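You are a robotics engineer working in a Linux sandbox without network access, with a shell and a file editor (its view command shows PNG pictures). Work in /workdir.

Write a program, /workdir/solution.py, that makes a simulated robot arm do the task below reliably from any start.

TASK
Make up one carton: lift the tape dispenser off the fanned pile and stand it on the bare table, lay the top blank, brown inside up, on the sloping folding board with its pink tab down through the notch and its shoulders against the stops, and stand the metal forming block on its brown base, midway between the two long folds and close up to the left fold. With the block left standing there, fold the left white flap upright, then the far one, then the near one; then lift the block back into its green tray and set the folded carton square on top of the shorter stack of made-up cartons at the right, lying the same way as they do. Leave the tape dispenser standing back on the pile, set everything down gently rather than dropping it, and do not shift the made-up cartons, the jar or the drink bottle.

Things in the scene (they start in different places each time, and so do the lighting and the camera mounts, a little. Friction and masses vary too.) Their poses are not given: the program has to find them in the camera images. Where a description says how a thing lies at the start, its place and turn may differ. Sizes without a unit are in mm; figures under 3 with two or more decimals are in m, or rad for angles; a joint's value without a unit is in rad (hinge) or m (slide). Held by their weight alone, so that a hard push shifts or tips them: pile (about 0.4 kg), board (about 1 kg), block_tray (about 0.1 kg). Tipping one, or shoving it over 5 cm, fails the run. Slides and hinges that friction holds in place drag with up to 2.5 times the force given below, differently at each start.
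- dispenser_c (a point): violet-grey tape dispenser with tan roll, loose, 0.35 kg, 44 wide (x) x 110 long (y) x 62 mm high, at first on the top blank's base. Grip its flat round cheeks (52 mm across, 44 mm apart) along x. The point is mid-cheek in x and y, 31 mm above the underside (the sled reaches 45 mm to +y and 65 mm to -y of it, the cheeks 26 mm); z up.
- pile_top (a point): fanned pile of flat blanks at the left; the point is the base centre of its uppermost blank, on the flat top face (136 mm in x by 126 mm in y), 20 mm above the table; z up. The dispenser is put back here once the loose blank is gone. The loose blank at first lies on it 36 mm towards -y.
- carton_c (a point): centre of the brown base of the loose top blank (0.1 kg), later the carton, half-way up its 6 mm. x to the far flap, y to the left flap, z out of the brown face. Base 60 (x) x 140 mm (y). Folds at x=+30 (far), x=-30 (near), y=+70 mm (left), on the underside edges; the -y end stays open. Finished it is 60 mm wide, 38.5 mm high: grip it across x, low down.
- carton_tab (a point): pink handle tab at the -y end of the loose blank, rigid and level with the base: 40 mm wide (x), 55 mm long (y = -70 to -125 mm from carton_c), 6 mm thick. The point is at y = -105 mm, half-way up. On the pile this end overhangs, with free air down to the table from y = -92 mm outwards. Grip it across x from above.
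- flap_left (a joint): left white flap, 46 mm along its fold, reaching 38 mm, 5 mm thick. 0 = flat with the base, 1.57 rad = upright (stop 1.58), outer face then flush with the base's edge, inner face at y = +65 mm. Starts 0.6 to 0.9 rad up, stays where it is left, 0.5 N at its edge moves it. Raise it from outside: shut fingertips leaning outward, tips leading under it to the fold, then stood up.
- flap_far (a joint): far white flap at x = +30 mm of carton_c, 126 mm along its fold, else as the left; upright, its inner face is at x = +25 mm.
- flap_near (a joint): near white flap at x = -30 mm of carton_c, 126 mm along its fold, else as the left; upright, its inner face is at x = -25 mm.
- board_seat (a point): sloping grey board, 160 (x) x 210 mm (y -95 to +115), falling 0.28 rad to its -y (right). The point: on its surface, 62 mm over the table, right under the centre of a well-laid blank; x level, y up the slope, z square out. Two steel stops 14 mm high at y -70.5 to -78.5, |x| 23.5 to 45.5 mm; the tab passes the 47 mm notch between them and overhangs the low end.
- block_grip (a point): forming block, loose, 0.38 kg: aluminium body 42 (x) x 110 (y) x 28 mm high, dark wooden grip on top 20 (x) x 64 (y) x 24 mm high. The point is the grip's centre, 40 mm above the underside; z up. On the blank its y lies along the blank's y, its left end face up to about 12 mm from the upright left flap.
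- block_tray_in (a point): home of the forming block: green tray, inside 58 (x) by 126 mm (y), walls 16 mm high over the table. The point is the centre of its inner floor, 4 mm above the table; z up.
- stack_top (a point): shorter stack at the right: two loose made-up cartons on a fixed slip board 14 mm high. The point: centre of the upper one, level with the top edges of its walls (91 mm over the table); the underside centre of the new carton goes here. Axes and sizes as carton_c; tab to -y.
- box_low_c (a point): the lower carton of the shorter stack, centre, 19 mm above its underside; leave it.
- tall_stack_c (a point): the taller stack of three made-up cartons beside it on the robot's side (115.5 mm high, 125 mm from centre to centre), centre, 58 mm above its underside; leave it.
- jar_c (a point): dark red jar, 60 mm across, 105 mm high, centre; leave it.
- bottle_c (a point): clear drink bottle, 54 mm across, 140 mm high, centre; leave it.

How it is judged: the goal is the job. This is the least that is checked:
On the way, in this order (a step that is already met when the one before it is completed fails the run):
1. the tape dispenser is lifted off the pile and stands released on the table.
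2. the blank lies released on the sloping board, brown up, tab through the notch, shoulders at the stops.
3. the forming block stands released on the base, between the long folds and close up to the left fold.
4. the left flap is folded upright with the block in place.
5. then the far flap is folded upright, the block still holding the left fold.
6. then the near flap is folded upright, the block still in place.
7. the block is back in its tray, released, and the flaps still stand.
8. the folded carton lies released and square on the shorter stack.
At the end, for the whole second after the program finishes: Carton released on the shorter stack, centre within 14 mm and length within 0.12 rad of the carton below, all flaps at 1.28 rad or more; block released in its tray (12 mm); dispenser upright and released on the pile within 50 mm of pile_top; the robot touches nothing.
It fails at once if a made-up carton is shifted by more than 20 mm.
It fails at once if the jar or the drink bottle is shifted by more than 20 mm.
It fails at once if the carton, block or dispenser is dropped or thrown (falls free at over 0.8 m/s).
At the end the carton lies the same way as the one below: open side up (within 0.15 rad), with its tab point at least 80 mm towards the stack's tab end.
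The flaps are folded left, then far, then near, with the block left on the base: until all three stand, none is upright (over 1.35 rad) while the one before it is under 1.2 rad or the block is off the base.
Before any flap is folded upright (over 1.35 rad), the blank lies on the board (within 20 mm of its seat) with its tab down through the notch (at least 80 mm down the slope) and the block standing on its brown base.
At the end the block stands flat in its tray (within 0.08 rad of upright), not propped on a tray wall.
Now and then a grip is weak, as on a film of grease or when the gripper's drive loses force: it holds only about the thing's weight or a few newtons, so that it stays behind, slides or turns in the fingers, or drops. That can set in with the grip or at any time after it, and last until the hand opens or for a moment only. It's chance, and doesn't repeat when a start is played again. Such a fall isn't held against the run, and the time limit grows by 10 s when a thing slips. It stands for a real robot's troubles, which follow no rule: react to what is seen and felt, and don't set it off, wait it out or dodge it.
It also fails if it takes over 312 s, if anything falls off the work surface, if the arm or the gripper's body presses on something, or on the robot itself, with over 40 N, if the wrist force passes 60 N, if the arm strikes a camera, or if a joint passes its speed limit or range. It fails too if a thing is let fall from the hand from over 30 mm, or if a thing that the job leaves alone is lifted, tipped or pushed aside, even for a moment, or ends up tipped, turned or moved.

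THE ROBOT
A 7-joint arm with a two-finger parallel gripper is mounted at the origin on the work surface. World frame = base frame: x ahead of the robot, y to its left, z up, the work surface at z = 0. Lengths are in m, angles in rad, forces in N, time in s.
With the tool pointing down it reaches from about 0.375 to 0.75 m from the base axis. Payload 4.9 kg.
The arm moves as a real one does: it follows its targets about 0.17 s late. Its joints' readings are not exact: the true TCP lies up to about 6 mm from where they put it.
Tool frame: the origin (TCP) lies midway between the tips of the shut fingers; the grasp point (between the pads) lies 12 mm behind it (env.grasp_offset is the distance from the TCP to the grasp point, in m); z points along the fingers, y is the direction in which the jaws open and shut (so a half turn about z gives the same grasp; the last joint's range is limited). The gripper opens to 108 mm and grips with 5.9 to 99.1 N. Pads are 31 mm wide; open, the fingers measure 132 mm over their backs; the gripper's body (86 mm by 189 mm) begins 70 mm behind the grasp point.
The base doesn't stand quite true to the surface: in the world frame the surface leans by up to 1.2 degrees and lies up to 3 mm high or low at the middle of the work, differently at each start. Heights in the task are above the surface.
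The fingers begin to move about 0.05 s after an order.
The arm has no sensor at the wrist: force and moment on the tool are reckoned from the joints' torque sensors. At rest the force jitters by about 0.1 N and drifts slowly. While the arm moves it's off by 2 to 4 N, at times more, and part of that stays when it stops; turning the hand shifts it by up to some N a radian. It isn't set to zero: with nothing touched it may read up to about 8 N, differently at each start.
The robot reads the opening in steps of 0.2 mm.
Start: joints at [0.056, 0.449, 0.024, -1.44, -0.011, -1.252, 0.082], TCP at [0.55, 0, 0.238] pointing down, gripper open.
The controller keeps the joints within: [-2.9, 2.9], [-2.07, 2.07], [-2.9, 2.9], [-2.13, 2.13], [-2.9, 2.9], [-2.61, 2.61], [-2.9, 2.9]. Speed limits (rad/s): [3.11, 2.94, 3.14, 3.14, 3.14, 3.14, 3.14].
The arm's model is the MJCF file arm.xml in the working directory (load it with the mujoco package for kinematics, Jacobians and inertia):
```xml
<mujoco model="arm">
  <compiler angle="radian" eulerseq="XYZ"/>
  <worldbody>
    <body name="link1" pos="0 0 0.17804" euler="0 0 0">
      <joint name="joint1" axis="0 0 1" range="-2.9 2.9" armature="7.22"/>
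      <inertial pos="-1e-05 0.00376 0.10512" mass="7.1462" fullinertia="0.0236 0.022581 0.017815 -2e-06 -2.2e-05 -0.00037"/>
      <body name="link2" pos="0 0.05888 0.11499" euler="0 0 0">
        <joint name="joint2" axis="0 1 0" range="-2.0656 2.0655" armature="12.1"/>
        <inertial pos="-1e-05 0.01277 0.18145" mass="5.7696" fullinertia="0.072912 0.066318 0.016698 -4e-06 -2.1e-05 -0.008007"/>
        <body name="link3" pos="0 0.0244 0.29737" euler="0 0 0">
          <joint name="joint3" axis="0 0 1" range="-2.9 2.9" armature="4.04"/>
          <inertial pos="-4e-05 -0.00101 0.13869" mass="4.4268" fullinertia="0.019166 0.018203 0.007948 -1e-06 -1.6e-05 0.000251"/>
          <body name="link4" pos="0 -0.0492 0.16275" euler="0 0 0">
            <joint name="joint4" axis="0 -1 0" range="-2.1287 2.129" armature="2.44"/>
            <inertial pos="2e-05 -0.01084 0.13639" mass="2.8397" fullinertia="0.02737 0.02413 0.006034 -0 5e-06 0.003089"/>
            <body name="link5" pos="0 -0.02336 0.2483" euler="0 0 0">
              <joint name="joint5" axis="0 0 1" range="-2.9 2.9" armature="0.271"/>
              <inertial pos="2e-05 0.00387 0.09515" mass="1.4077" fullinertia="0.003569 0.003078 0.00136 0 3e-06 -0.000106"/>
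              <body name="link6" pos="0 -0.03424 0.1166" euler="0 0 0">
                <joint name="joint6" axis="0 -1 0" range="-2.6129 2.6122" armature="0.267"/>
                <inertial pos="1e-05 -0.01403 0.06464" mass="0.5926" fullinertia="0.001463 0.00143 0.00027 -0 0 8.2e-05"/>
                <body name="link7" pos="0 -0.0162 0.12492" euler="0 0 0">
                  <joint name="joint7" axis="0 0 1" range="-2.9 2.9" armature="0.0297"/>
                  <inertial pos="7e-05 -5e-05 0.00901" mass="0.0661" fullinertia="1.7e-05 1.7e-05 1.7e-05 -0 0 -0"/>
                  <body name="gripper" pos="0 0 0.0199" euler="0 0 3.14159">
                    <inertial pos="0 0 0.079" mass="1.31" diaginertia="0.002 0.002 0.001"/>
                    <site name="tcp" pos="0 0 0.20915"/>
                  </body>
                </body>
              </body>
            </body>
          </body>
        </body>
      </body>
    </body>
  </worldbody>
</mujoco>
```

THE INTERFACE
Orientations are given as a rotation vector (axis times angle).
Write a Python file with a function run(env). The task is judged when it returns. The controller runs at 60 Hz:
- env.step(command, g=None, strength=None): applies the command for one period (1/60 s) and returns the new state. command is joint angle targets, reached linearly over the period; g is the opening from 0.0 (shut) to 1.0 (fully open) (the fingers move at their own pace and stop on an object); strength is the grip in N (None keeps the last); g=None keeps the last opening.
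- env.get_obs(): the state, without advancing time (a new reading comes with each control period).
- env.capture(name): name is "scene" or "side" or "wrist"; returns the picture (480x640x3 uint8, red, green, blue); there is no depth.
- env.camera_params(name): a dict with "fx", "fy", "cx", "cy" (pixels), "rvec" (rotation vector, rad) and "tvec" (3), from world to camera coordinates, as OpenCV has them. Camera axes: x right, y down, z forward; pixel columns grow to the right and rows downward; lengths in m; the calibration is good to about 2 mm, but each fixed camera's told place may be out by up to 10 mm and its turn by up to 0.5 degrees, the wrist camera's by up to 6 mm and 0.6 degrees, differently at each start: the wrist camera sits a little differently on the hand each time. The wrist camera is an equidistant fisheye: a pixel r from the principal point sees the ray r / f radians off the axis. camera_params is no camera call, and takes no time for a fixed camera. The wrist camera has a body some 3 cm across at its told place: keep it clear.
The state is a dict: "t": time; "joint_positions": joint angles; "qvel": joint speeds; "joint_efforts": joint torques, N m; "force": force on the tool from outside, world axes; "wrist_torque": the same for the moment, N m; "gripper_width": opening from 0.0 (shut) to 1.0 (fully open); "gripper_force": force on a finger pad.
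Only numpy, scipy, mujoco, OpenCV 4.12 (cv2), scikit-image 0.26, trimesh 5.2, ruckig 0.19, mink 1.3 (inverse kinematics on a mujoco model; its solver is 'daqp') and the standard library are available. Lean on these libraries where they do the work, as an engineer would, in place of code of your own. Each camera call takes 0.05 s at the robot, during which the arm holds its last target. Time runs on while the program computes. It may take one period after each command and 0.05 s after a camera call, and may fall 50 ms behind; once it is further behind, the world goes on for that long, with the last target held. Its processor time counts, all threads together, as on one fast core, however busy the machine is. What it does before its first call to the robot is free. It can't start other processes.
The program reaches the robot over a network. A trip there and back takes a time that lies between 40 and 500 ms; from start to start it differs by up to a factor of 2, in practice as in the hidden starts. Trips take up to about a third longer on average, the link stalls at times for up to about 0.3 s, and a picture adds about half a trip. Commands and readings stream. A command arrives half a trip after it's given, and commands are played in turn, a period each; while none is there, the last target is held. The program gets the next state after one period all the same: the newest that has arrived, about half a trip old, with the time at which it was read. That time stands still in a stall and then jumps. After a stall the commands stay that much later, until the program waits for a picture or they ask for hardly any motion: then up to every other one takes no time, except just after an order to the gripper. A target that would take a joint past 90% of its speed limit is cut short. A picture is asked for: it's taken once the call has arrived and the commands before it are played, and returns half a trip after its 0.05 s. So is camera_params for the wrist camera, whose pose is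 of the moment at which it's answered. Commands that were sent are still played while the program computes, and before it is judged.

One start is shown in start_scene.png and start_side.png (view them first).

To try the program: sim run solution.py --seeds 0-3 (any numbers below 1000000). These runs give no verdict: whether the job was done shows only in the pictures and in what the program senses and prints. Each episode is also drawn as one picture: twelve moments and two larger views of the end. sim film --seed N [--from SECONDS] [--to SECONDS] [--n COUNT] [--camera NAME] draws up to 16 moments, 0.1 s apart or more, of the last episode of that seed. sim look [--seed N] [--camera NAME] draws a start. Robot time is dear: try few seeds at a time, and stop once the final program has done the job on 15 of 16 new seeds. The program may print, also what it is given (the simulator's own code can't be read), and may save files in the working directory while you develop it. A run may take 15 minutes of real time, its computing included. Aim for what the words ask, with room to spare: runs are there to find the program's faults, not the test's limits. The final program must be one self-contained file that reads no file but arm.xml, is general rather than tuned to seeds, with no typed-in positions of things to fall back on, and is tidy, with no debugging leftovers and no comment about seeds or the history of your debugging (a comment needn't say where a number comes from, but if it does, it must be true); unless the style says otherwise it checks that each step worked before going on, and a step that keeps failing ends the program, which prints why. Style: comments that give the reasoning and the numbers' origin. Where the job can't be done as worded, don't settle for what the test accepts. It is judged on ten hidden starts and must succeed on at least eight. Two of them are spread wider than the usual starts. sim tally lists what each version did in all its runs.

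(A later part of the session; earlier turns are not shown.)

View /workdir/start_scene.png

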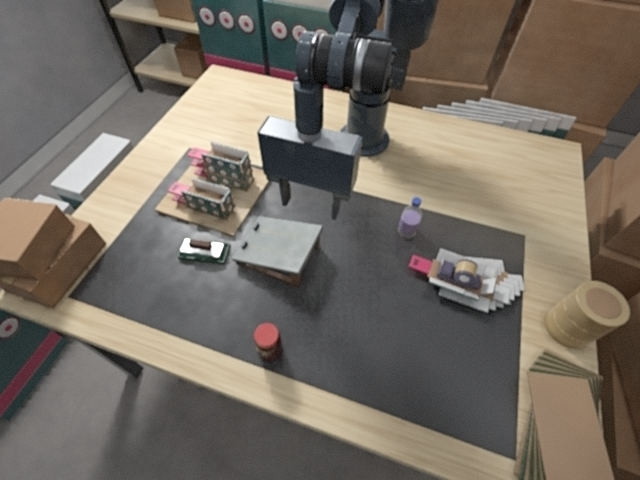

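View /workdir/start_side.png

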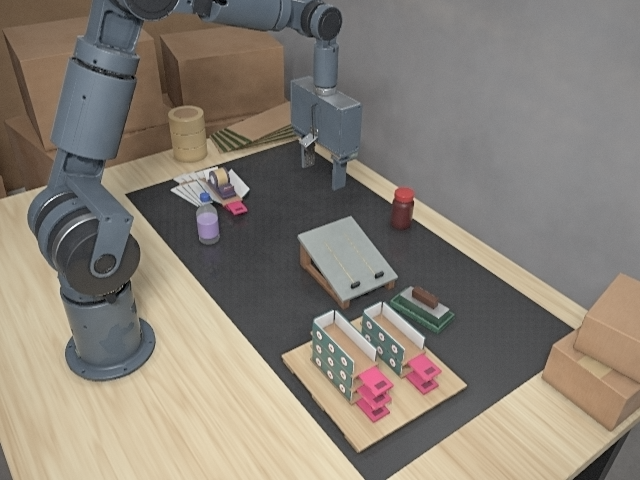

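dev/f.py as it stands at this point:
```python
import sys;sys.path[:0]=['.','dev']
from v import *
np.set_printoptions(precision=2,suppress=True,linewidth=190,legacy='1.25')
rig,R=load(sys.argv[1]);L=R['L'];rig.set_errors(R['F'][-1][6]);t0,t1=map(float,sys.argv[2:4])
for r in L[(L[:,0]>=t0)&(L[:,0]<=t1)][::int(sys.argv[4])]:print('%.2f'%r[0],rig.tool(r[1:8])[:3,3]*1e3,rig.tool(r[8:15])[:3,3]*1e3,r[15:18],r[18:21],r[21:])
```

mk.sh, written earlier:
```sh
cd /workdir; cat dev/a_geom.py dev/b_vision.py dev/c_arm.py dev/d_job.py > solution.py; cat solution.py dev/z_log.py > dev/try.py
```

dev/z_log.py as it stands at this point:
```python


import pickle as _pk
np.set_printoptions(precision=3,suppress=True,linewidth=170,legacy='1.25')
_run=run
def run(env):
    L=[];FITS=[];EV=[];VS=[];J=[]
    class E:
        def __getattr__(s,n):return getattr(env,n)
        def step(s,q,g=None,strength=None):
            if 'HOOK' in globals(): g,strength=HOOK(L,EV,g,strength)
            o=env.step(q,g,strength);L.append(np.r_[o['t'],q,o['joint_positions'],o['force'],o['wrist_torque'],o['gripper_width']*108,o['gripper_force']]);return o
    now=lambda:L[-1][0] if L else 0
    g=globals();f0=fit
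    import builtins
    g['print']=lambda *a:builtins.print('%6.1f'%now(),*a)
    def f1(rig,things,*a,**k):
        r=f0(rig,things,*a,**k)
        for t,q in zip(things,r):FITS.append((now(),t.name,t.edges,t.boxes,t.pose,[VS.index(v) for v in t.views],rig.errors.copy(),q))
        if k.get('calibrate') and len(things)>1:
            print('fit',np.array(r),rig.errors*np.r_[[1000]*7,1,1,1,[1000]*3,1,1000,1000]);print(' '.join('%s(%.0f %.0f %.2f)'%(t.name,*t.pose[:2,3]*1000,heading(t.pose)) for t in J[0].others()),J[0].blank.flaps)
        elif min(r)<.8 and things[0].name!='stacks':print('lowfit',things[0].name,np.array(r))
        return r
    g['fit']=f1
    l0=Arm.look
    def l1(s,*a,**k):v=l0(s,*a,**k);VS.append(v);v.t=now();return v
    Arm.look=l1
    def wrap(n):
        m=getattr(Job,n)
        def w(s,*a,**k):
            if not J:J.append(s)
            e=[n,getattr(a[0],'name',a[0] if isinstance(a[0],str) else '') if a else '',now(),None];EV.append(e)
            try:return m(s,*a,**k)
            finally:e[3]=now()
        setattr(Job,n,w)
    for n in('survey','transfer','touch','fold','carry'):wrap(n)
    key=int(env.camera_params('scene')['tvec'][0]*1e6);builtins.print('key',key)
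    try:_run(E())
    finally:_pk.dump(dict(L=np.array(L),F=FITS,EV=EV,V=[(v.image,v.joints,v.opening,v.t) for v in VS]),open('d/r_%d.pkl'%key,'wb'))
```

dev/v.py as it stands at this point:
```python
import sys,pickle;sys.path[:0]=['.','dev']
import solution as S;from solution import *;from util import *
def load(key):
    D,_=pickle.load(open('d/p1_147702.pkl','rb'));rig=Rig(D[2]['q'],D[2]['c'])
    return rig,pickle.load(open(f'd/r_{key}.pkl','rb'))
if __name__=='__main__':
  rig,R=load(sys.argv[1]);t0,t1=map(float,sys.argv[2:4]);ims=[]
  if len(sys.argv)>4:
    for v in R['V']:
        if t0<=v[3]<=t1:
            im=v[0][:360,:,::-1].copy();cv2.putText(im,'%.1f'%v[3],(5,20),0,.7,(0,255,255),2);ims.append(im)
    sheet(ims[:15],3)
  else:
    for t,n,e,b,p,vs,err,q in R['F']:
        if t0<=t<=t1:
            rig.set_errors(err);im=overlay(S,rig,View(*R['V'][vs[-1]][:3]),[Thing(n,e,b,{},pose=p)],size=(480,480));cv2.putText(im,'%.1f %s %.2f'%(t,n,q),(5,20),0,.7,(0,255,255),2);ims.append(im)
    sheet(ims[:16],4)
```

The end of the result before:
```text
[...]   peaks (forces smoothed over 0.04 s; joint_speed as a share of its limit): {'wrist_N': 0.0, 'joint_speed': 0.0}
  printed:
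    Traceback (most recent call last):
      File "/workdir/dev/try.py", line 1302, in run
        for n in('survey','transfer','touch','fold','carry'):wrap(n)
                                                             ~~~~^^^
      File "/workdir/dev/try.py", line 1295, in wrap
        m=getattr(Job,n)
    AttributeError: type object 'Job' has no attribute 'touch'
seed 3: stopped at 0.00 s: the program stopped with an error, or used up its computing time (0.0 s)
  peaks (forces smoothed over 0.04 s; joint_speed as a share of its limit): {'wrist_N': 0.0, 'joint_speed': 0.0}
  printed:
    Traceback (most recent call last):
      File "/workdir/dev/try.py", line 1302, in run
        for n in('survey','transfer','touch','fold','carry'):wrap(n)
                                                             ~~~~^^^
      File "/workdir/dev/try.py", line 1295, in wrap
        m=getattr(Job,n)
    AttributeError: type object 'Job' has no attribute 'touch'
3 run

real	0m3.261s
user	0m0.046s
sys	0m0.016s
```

```bash
cd /workdir; sed -i "s/'touch','fold'/'deliver','fold'/" dev/z_log.py; wc -l dev/[a-d]_*.py; sh dev/mk.sh; time sim run dev/try.py --seeds 0,1,3
```

```text
  301 dev/a_geom.py
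  276 dev/b_vision.py
  139 dev/c_arm.py
  550 dev/d_job.py
 1266 total
seed 0: ran (158.84 s, 2.92 s of it while the program computed)
  peaks (forces smoothed over 0.04 s; joint_speed as a share of its limit): {'wrist_N': 16.17, 'joint_speed': 0.47}
  printed:
    key 176361
       5.3 lowfit board [0.649]
      13.8 lowfit shorter stack [0.765]
      20.7 lowfit blank [0.797]
      20.7 fit [0.996 0.818 0.995 1.    0.891 0.957] [ -0.222  -4.157   1.396   0.929  -0.008   5.042   1.167  -3.89   -2.987  -0.887   2.271   7.979   4.52   -2.349 -10.249  -2.081]
      20.7 board(505 -46 -0.08) tray(640 -139 0.07) block(641 -138 -3.05) dispenser(575 306 -0.33) stacks(520 -339 0.09) blank(569 283 -0.27) jar(811 -2 0.00) bottle(291 234 0.00) {'left': 0.845, 'far': 0.62, 'near': 0.8}
      25.9    hold dispenser 1.0 [-0.076  0.102 -0.623  0.001 -0.013 -0.   ]
      29.2    hold dispenser 1.0 [ 0.051  0.172 -0.798 -0.001 -0.014 -0.003]
      32.1    touch True [ 0.119 -0.141 -0.273]
      35.3    placed dispenser [ 0.155 -0.161 -0.079  0.    -0.     0.   ]
      39.9 lowfit blank [0.402]
      39.9 lowfit blank [0.36]
      39.9 lowfit blank [0.371]
      39.9 lowfit blank [0.324]
      39.9 lowfit blank [0.235]
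      39.9 lowfit blank [0.357]
      39.9 lowfit blank [0.342]
      39.9 lowfit blank [0.138]
      39.9 lowfit blank [0.13]
      39.9    hold blank 0.85 [ 0.192  0.071 -0.262  0.     0.008 -0.   ]
      44.8 lowfit blank [0.76]
      44.8 lowfit blank [0.76]
      44.8 lowfit blank [0.76]
      44.8 lowfit blank [0.76]
      44.8 lowfit blank [0.375]
      44.8 lowfit blank [0.712]
      44.8 lowfit blank [0.353]
      44.8 lowfit blank [0.367]
      44.8 lowfit blank [0.157]
      44.8 lowfit blank [0.238]
      44.8 lowfit blank [0.357]
      44.8 lowfit blank [0.347]
      44.8 lowfit blank [0.382]
      44.8 lowfit blank [0.067]
      44.8    hold blank 0.76 [ 0.146 -0.005  0.182  0.     0.008  0.   ]
      47.7    touch True [0.016 2.978 0.665]
      50.7    slide True [-0.11  -0.327  0.798]
      53.9    placed blank [-0.097 -0.391  0.174 -0.001  0.    -0.   ]
      58.8    hold block 0.97 [-0.265  0.047  1.728 -0.     0.035  0.001]
      62.1    hold block 1.0 [ 0.475  0.069 -2.176  0.001  0.035  0.002]
      64.8    touch True [0.041 0.033 0.225]
      67.9    placed block [ 0.056  0.011 -0.148 -0.     0.     0.003]
      67.9    fold left 0 0.35
      76.3    flaps {'left': 1.565, 'far': 0.62, 'near': 0.8} [ 0.081 -0.775  0.355 -0.002  0.    -0.001]
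      76.3    fold far 0 0.35
      84.8    flaps {'left': 1.565, 'far': 1.565, 'near': 0.8150000000000001} [-0.291 -0.988  0.303 -0.003 -0.001 -0.002]
      84.8    fold near 0 0.15
      91.0 lowfit blank [0.755]
      91.0    flaps {'left': 1.565, 'far': 1.565, 'near': 1.5707963267948966} [-0.123 -0.944  0.289 -0.004 -0.001 -0.002]
      98.1    hold block 0.97 [ 3.375 -0.07   2.087 -0.001  0.019 -0.   ]
     101.4    hold block 0.97 [ 3.116  0.223  0.801 -0.    -0.024 -0.001]
     104.3    touch True [ 0.02   0.025 -0.859]
     107.5    placed block [ 0.053  0.066 -0.096 -0.    -0.     0.001]
     109.4 lowfit blank [0.778]
     114.0    hold blank 0.96 [-0.129  0.056 -0.233 -0.    -0.     0.   ]
     117.9    hold blank 0.99 [-0.204 -0.059 -0.023 -0.002 -0.     0.002]
     120.8    touch True [ 0.022 -0.071 -0.451]
     123.7 lowfit blank [0.794]
     123.7    placed blank [-0.099 -0.353 -0.108 -0.     0.001  0.003]
     131.5    hold dispenser 1.0 [-0.153  0.033 -5.996 -0.001  0.002  0.003]
     131.5 the dispenser slipped: it has moved in the fingers
     131.7    hold dispenser 1.0 [-0.08  -0.016  0.17  -0.     0.001  0.001]
     131.7    rescue [0.0003541051942675555, 150.5410467502696] 0.0017064717157090408
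     139.6 lowfit dispenser [0.674]
     143.8    recover [1.5, 1.5, 1.34] 0.8707865168539326 0.8539325842696629 [-0.183  0.499 -1.755  0.017  0.003  0.003]
     143.8    placed dispenser [137.7   -61.7   -20.75    0.002   0.     -0.007]
     148.2    hold dispenser 1.0 [ 0.054  0.137 -0.763  0.     0.001 -0.001]
     151.3    hold dispenser 1.0 [-0.162 -0.017 -0.402  0.001 -0.002 -0.   ]
     154.2    touch True [-0.031  0.022 -0.748]
     157.4    placed dispenser [-0.128 -0.03  -0.119  0.     0.     0.002]
     157.4 done: the carton is made up and stacked
seed 1: ran (47.32 s, 2.21 s of it while the program computed)
  peaks (forces smoothed over 0.04 s; joint_speed as a share of its limit): {'wrist_N': 10.42, 'joint_speed': 0.47}
  printed:
    key 147702
      15.4 lowfit block [0.741]
      20.2 fit [1.    0.915 0.995 0.741 0.853 1.   ] [ -0.19   -6.454   3.847  -0.501  -0.948   5.206   0.292   3.233  -2.198  -1.387   2.498   1.852   0.486   0.17    2.743 -13.109]
      20.2 board(428 17 -0.11) tray(702 -130 3.14) block(706 -137 3.14) dispenser(427 279 0.27) stacks(488 -373 -0.02) blank(429 269 0.26) jar(817 105 0.00) bottle(294 206 0.00) {'left': 0.75, 'far': 0.8150000000000001, 'near': 0.6950000000000001}
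      25.6    hold dispenser 0.96 [-0.051  0.13  -0.045  0.001  0.001 -0.001]
      28.8    hold dispenser 0.96 [ 0.001 -0.136  0.915  0.    -0.004  0.001]
      31.5    touch True [ 0.021 -0.012 -0.762]
      34.4    placed dispenser [-0.126 -0.104 -0.098  0.     0.001 -0.001]
      40.0 lowfit blank [0.239]
      40.0 lowfit blank [0.239]
      40.0 lowfit blank [0.345]
      40.0 lowfit blank [0.347]
      40.0 lowfit blank [0.306]
      40.0 lowfit blank [0.222]
      40.0 lowfit blank [0.271]
      40.0 lowfit blank [0.338]
      40.0 lowfit blank [0.]
      40.0 lowfit blank [0.]
      40.0    hold blank 0.84 [ 0.104  0.192  0.015 -0.     0.009 -0.001]
      44.6 lowfit blank [0.57]
      44.6 lowfit blank [0.5]
      44.6 lowfit blank [0.101]
      44.6 lowfit blank [0.31]
      44.6 lowfit blank [0.311]
      44.6 lowfit blank [0.273]
      44.6 lowfit blank [0.206]
      44.6 lowfit blank [0.328]
      44.6 lowfit blank [0.237]
      44.6 lowfit blank [0.]
      44.6 lowfit blank [0.]
      44.6    hold blank 0.83 [ 0.069 -0.021  0.224  0.001  0.009  0.001]
      45.9 stopped: a move leads out of the arm's reach
seed 3: ran (123.98 s, 3.81 s of it while the program computed)
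  peaks (forces smoothed over 0.04 s; joint_speed as a share of its limit): {'wrist_N': 56.42, 'joint_speed': 0.47}
  printed:
    key 191175
      14.3 lowfit shorter stack [0.736]
      21.2 fit [0.998 0.765 0.98  1.    0.928 0.989] [ 0.006 -6.671  1.879  2.281 -1.878  4.553 -1.182 -0.554 -0.301  1.657  2.377  2.238 -1.119  1.523 -3.738 15.054]
      21.2 board(498 43 0.08) tray(572 -138 -0.08) block(571 -135 -0.08) dispenser(481 283 0.02) stacks(512 -374 -0.04) blank(481 271 0.02) jar(808 9 0.00) bottle(311 196 0.00) {'left': 0.74, 'far': 0.785, 'near': 0.8}
      26.2    hold dispenser 0.98 [ 0.161 -0.023 -0.327  0.002 -0.    -0.001]
      29.4    hold dispenser 0.98 [ 0.363 -0.075  0.111  0.001  0.009  0.001]
      32.0    touch True [ 0.009 -0.026  0.807]
      35.2    placed dispenser [ 0.155  0.055 -0.02   0.    -0.001  0.003]
      39.7 lowfit blank [0.727]
      41.0 lowfit blank [0.768]
      41.0 lowfit blank [0.768]
      41.0 lowfit blank [0.34]
      41.0 lowfit blank [0.355]
      41.0 lowfit blank [0.289]
      41.0 lowfit blank [0.283]
      41.0 lowfit blank [0.302]
      41.0 lowfit blank [0.211]
      41.0 lowfit blank [0.]
      41.0 lowfit blank [0.]
      41.0 lowfit blank [0.287]
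      41.0 lowfit blank [0.385]
      41.0 lowfit blank [0.]
      41.0 lowfit blank [0.]
      41.0    hold blank 0.77 [ 0.519  0.104 -0.194 -0.001  0.013 -0.002]
      45.7 lowfit blank [0.737]
      45.7 lowfit blank [0.737]
      45.7 lowfit blank [0.323]
      45.7 lowfit blank [0.34]
      45.7 lowfit blank [0.204]
      45.7 lowfit blank [0.329]
      45.7 lowfit blank [0.28]
      45.7 lowfit blank [0.356]
      45.7 lowfit blank [0.]
      45.7 lowfit blank [0.]
      45.7 lowfit blank [0.346]
      45.7 lowfit blank [0.376]
      45.7 lowfit blank [0.]
      45.7 lowfit blank [0.]
      45.7    hold blank 0.74 [ 0.265 -0.127 -0.187  0.002  0.005 -0.   ]
      48.5    touch True [0.022 2.932 0.663]
      51.7    slide True [0.017 0.217 0.757]
      55.9    placed blank [-0.161 -0.323  0.036 -0.001  0.     0.001]
      60.5    hold block 0.95 [-1.581  0.024  7.352 -0.002 -0.114 -0.002]
      60.5 the block slipped: it has moved in the fingers
      60.8    hold block 0.95 [-0.04  -0.015 -0.086 -0.002 -0.005 -0.001]
      60.8    rescue [0.0001774928920654474, 191.26031146125783] -0.11369397543030564
      71.3 lowfit block [0.315]
      71.3 lowfit block [0.44]
      75.8    recover [1.5, 1.5, 0.6] 1.0 0.9900990099009901 [-0.469  0.122  0.239  0.005  0.015  0.001]
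      75.8    placed block [  57.528 -199.116  -10.332   -0.283   -0.019   -0.155]
      80.4    hold block 0.92 [-1.681  0.073 10.403  0.    -0.028 -0.003]
      80.4 the block slipped: it has moved in the fingers
      80.7    hold block 0.9 [ 0.01   0.018  0.68   0.001  0.009 -0.002]
      80.7    rescue [0.00017729334750369783, 193.51215180561007] -0.027778749428092737
      86.8 lowfit block [0.296]
      86.8 lowfit block [0.41]
      91.2    recover [1.48, 1.5, 0.56] 0.9702970297029703 0.995049504950495 [-0.503  0.119  1.799  0.005  0.014  0.001]
      91.2    placed block [  57.256 -201.102  -11.389   -0.281   -0.017   -0.151]
      95.9    hold block 0.9 [-0.944  0.089  7.483 -0.001 -0.054 -0.001]
      95.9 the block slipped: it has moved in the fingers
      96.1    hold block 0.87 [ 0.145 -0.007  2.073 -0.     0.044 -0.001]
      96.1    rescue [0.00017763478709350707, 195.44680217318526] -0.05424247527305945
     102.5 lowfit block [0.25]
     102.5 lowfit block [0.363]
     106.8 lowfit block [0.762]
     106.8    recover [1.5, 1.5, 0.49] 0.7623762376237624 0.9801980198019802 [-0.243  0.197 -3.708  0.008  0.016 -0.   ]
     106.8    placed block [  57.529 -203.353   -8.962   -0.29    -0.032   -0.144]
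     111.4    hold block 0.87 [-1.379  0.028 12.132 -0.    -0.005 -0.002]
     111.4 the block slipped: it has moved in the fingers
     111.7    hold block 0.87 [ 0.09  -0.039  1.238 -0.     0.02  -0.001]
     111.7    rescue [0.00017517771220228266, 196.96935094631414] -0.004696052538306383
     116.5 lowfit block [0.769]
     118.2 lowfit block [0.315]
     118.2 lowfit block [0.435]
     122.5    recover [1.43, 1.5, 0.59] 0.9653465346534653 0.9851485148514851 [ 0.442 -0.143  1.793 -0.007 -0.014  0.002]
     122.5    placed block [  57.064 -204.234  -10.554   -0.281   -0.016   -0.142]
     122.5 stopped: the block is not in place after 4 attempts
seed 0 drawn, picture: /workdir/pics/film_17_0.png
seed 1 drawn, picture: /workdir/pics/film_17_1.png
seed 3 drawn, picture: /workdir/pics/film_17_3.png
3 run

real	4m7.065s
user	0m0.052s
sys	0m0.008s
```

View /workdir/pics/film_17_0.png

```bash
cd /workdir; python dev/f.py 191175 59 69 14; python - <<'E'
import sys;sys.path[:0]=['.','dev']
from v import *
ims=[]
for k,ts in((191175,(14.3,39.7,45.7,59.4,60.5,79.3,80.4)),(176361,(44.8,91,97,98.1,114,117.9,123.7,130.4,131.5))):
    rig,R=load(k)
    for tt in ts:
        t,n,e,b,p,vs,err,q=min(R['F'],key=lambda f:abs(f[0]-tt)-f[7]*.01)
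        rig.set_errors(err);im=overlay(S,rig,View(*R['V'][vs[-1]][:3]),[Thing(n,e,b,{},pose=p)],size=(480,480));cv2.putText(im,'%.1f %s %.2f'%(t,n,q),(5,20),0,.7,(0,255,255),2);ims.append(im)
sheet(ims,4)
E
```

View /workdir/m.png

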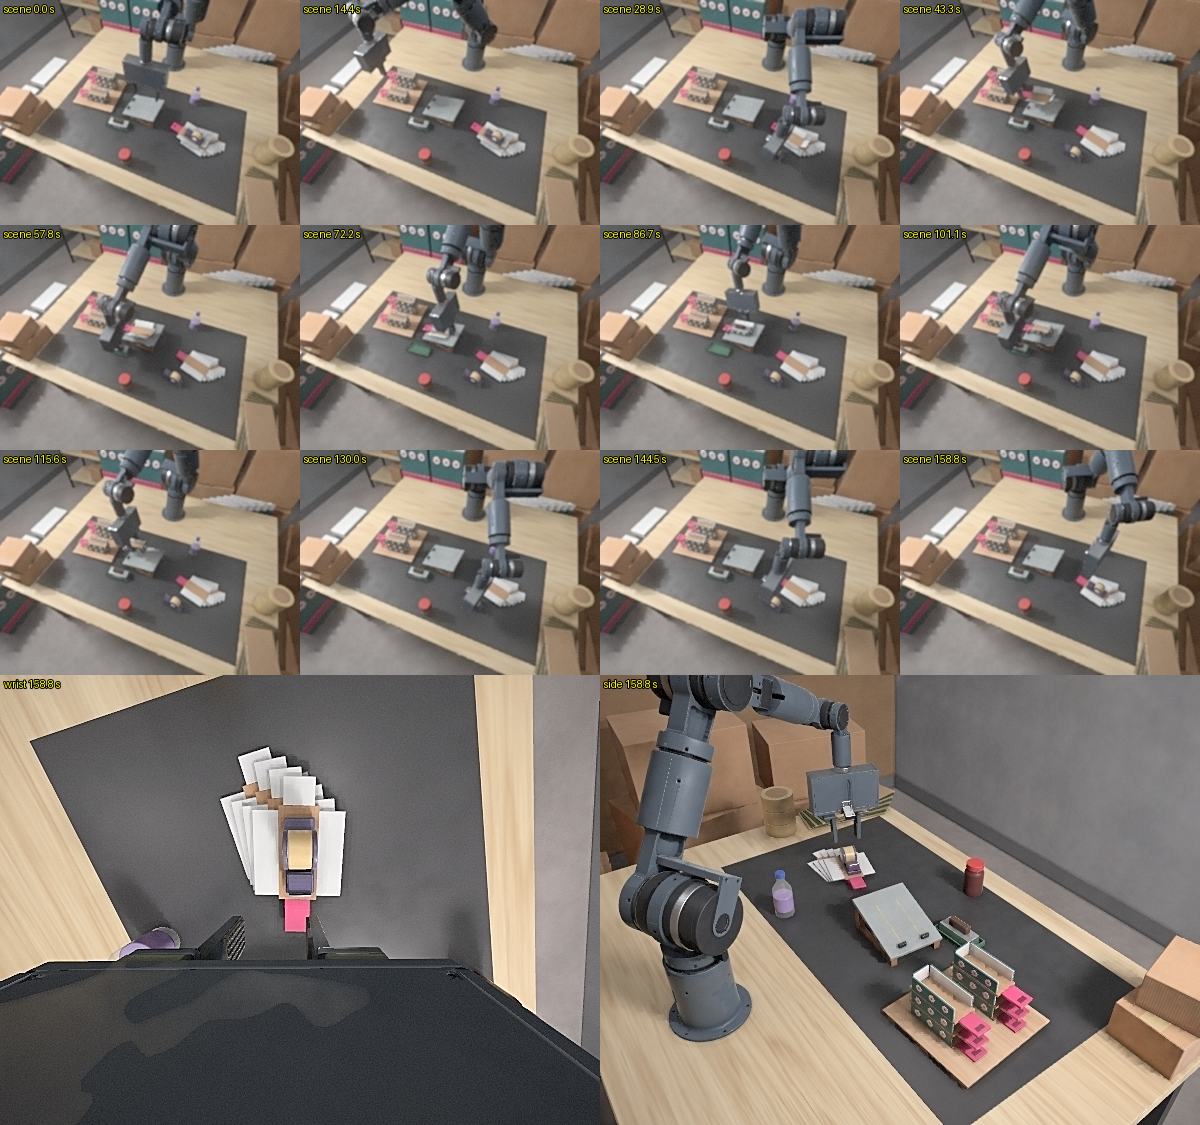

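```text
59.23 [ 570.56 -135.21   40.07] [ 570.57 -135.22   40.11] [-0.18 -0.05  3.11] [ 0.12 -0.    0.03] [19.97 39.99]
59.46 [ 570.59 -135.22   43.56] [ 570.57 -135.22   40.11] [-0.32 -0.13  3.09] [0.12 0.   0.03] [19.97 39.99]
59.71 [ 570.58 -135.21   53.24] [ 569.88 -135.11   40.37] [ 0.84 -0.46 -1.8 ] [ 0.05 -0.07 -0.04] [19.97 39.98]
59.95 [ 570.55 -135.21   55.07] [ 570.31 -135.28   49.93] [-0.25 -0.33 -3.25] [-0.03  0.03  0.01] [19.97 39.98]
60.17 [ 570.55 -135.21   55.07] [ 570.66 -135.28   54.79] [ 0.34 -0.29 -4.05] [-0.05  0.   -0.01] [19.97 39.98]
60.92 [ 570.55 -135.21   55.07] [ 570.55 -135.12   55.06] [ 0.27 -0.32 -4.18] [-0.05  0.01 -0.  ] [19.97 39.98]
61.15 [ 570.53 -135.69   54.02] [ 570.56 -135.12   55.07] [ 0.25 -0.33 -4.25] [-0.05  0.01 -0.01] [19.97 39.98]
61.38 [ 570.37 -138.21   48.47] [ 570.53 -135.28   55.06] [ 0.1   0.11 -4.12] [-0.02  0.04 -0.02] [19.97 39.98]
61.61 [ 570.18 -140.27   43.95] [ 571.19 -137.3    51.57] [ 0.84  0.37 -1.99] [ 0.09 -0.05 -0.03] [19.97 39.98]
61.86 [ 570.17 -140.4    43.57] [ 570.17 -139.77   45.04] [ 0.73  1.08 -1.93] [ 0.12 -0.04 -0.01] [19.97 39.98]
62.08 [ 570.33 -138.36   41.19] [ 570.21 -140.32   43.75] [ 0.87  1.05 -1.7 ] [ 0.13 -0.06 -0.02] [19.97 12.  ]
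62.32 [ 570.53 -135.82   37.88] [ 570.27 -139.68   42.33] [ 0.66  0.36 -1.66] [ 0.07 -0.04 -0.02] [19.97 12.  ]
62.55 [ 570.55 -135.66   37.66] [ 570.2  -137.63   39.87] [-5.03 -2.7  16.87] [-0.4   0.96 -0.04] [19.97 12.02]
62.78 [ 570.55 -135.66   37.66] [ 570.21 -137.44   39.46] [-6.72 -3.29 19.7 ] [-0.57  1.3  -0.01] [19.97 12.01]
63.02 [ 570.55 -135.66   37.66] [ 570.21 -137.43   39.45] [-6.61 -3.34 19.71] [-0.58  1.28 -0.  ] [19.97 12.01]
63.25 [ 570.55 -135.66   37.66] [ 570.22 -137.43   39.45] [-6.5  -3.23 19.68] [-0.57  1.28 -0.01] [19.97 12.01]
63.48 [ 570.55 -135.66   37.66] [ 570.22 -137.43   39.45] [-6.62 -3.35 19.71] [-0.57  1.28  0.  ] [19.97 12.01]
63.70 [ 570.55 -135.66   37.66] [ 570.21 -137.43   39.45] [-6.65 -3.35 19.71] [-0.57  1.28 -0.  ] [19.97 12.01]
63.96 [ 570.55 -135.66   37.66] [ 570.22 -137.43   39.45] [-6.56 -3.16 19.69] [-0.57  1.28  0.01] [19.97 12.01]
64.19 [ 570.55 -135.66   37.63] [ 570.22 -137.44   39.45] [-6.51 -3.26 19.59] [-0.57  1.28  0.  ] [19.97 12.01]
64.41 [ 570.55 -135.66   36.94] [ 570.22 -137.43   39.45] [-6.69 -3.28 19.74] [-0.56  1.31  0.  ] [19.97 12.01]
64.65 [ 570.56 -135.66   35.78] [ 570.23 -137.29   38.99] [-6.44 -1.58 18.91] [-0.21  1.21 -0.01] [19.97 12.01]
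64.88 [ 570.57 -135.67   34.61] [ 570.25 -137.1    37.92] [-6.4  -0.61 19.07] [ 0.05  1.17 -0.01] [19.97 12.01]
65.12 [ 570.57 -135.67   33.44] [ 570.27 -137.01   36.77] [-6.91 -0.   19.28] [ 0.16  1.19 -0.  ] [19.97 12.  ]
65.34 [ 570.57 -135.67   32.28] [ 570.28 -136.97   35.65] [-6.76 -0.02 19.09] [ 0.17  1.17 -0.  ] [19.97 12.01]
65.58 [ 570.57 -135.67   31.11] [ 570.3  -136.94   34.63] [-6.71  0.02 18.67] [ 0.19  1.15 -0.  ] [19.97 11.99]
65.83 [ 570.57 -135.67   29.95] [ 570.3  -136.92   33.43] [-6.1   0.26 18.59] [ 0.2   1.1  -0.02] [19.97 11.98]
66.05 [ 570.57 -135.67   28.86] [ 570.32 -136.91   32.41] [-6.89  0.84 27.02] [ 0.39  1.24 -0.02] [19.97 15.8 ]
66.29 [ 570.38 -136.56   31.43] [ 570.36 -136.91   32.35] [-10.79   1.68  38.2 ] [ 0.68  1.94 -0.01] [19.97 21.62]
66.53 [ 570.36 -136.91   32.34] [ 570.37 -136.91   32.37] [-8.66  2.31 29.64] [0.76 1.54 0.03] [19.97 20.56]
66.75 [ 570.36 -136.91   32.34] [ 570.03 -136.98   32.43] [-5.71  0.35 15.13] [0.34 1.02 0.03] [22.88  6.64]
66.98 [ 570.36 -136.91   32.52] [ 569.94 -137.04   32.39] [-2.65 -0.25  6.77] [ 0.11  0.5  -0.01] [35.86  2.53]
67.22 [ 570.34 -136.88   45.69] [ 569.92 -137.04   32.38] [-2.74 -0.21  7.15] [ 0.1   0.52 -0.01] [36.06  2.63]
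67.44 [ 570.29 -136.81   73.32] [ 569.25 -136.51   38.14] [-0.51 -0.93 -2.21] [-0.11  0.07 -0.  ] [36.06  0.  ]
67.46 [ 570.26 -136.77   91.39] [ 569.32 -136.54   39.47] [-0.82 -0.55 -2.48] [-0.09  0.1   0.03] [36.06  0.  ]
67.92 [ 569.3  -138.91   93.84] [ 569.54 -136.67   69.44] [-0.08 -0.05 -2.79] [-0.06  0.06  0.  ] [36.06  0.  ]
68.14 [ 552.78 -175.75  119.67] [ 570.86 -136.86   88.06] [0.08 0.66 0.14] [0.03 0.02 0.02] [36.06  0.  ]
68.39 [ 539.62 -205.11  140.25] [ 568.5  -139.41   93.78] [ 1.24  2.24 -0.55] [ 0.2  -0.08 -0.02] [36.06  0.  ]
68.61 [ 539.38 -205.64  140.62] [ 555.46 -169.68  115.3 ] [ 0.91  1.6  -1.45] [ 0.04 -0.03 -0.01] [36.06  0.  ]
68.85 [ 539.38 -205.64  140.62] [ 541.35 -203.35  138.81] [ 1.18 -0.11  1.13] [-0.02 -0.05 -0.06] [36.06  0.  ]
```

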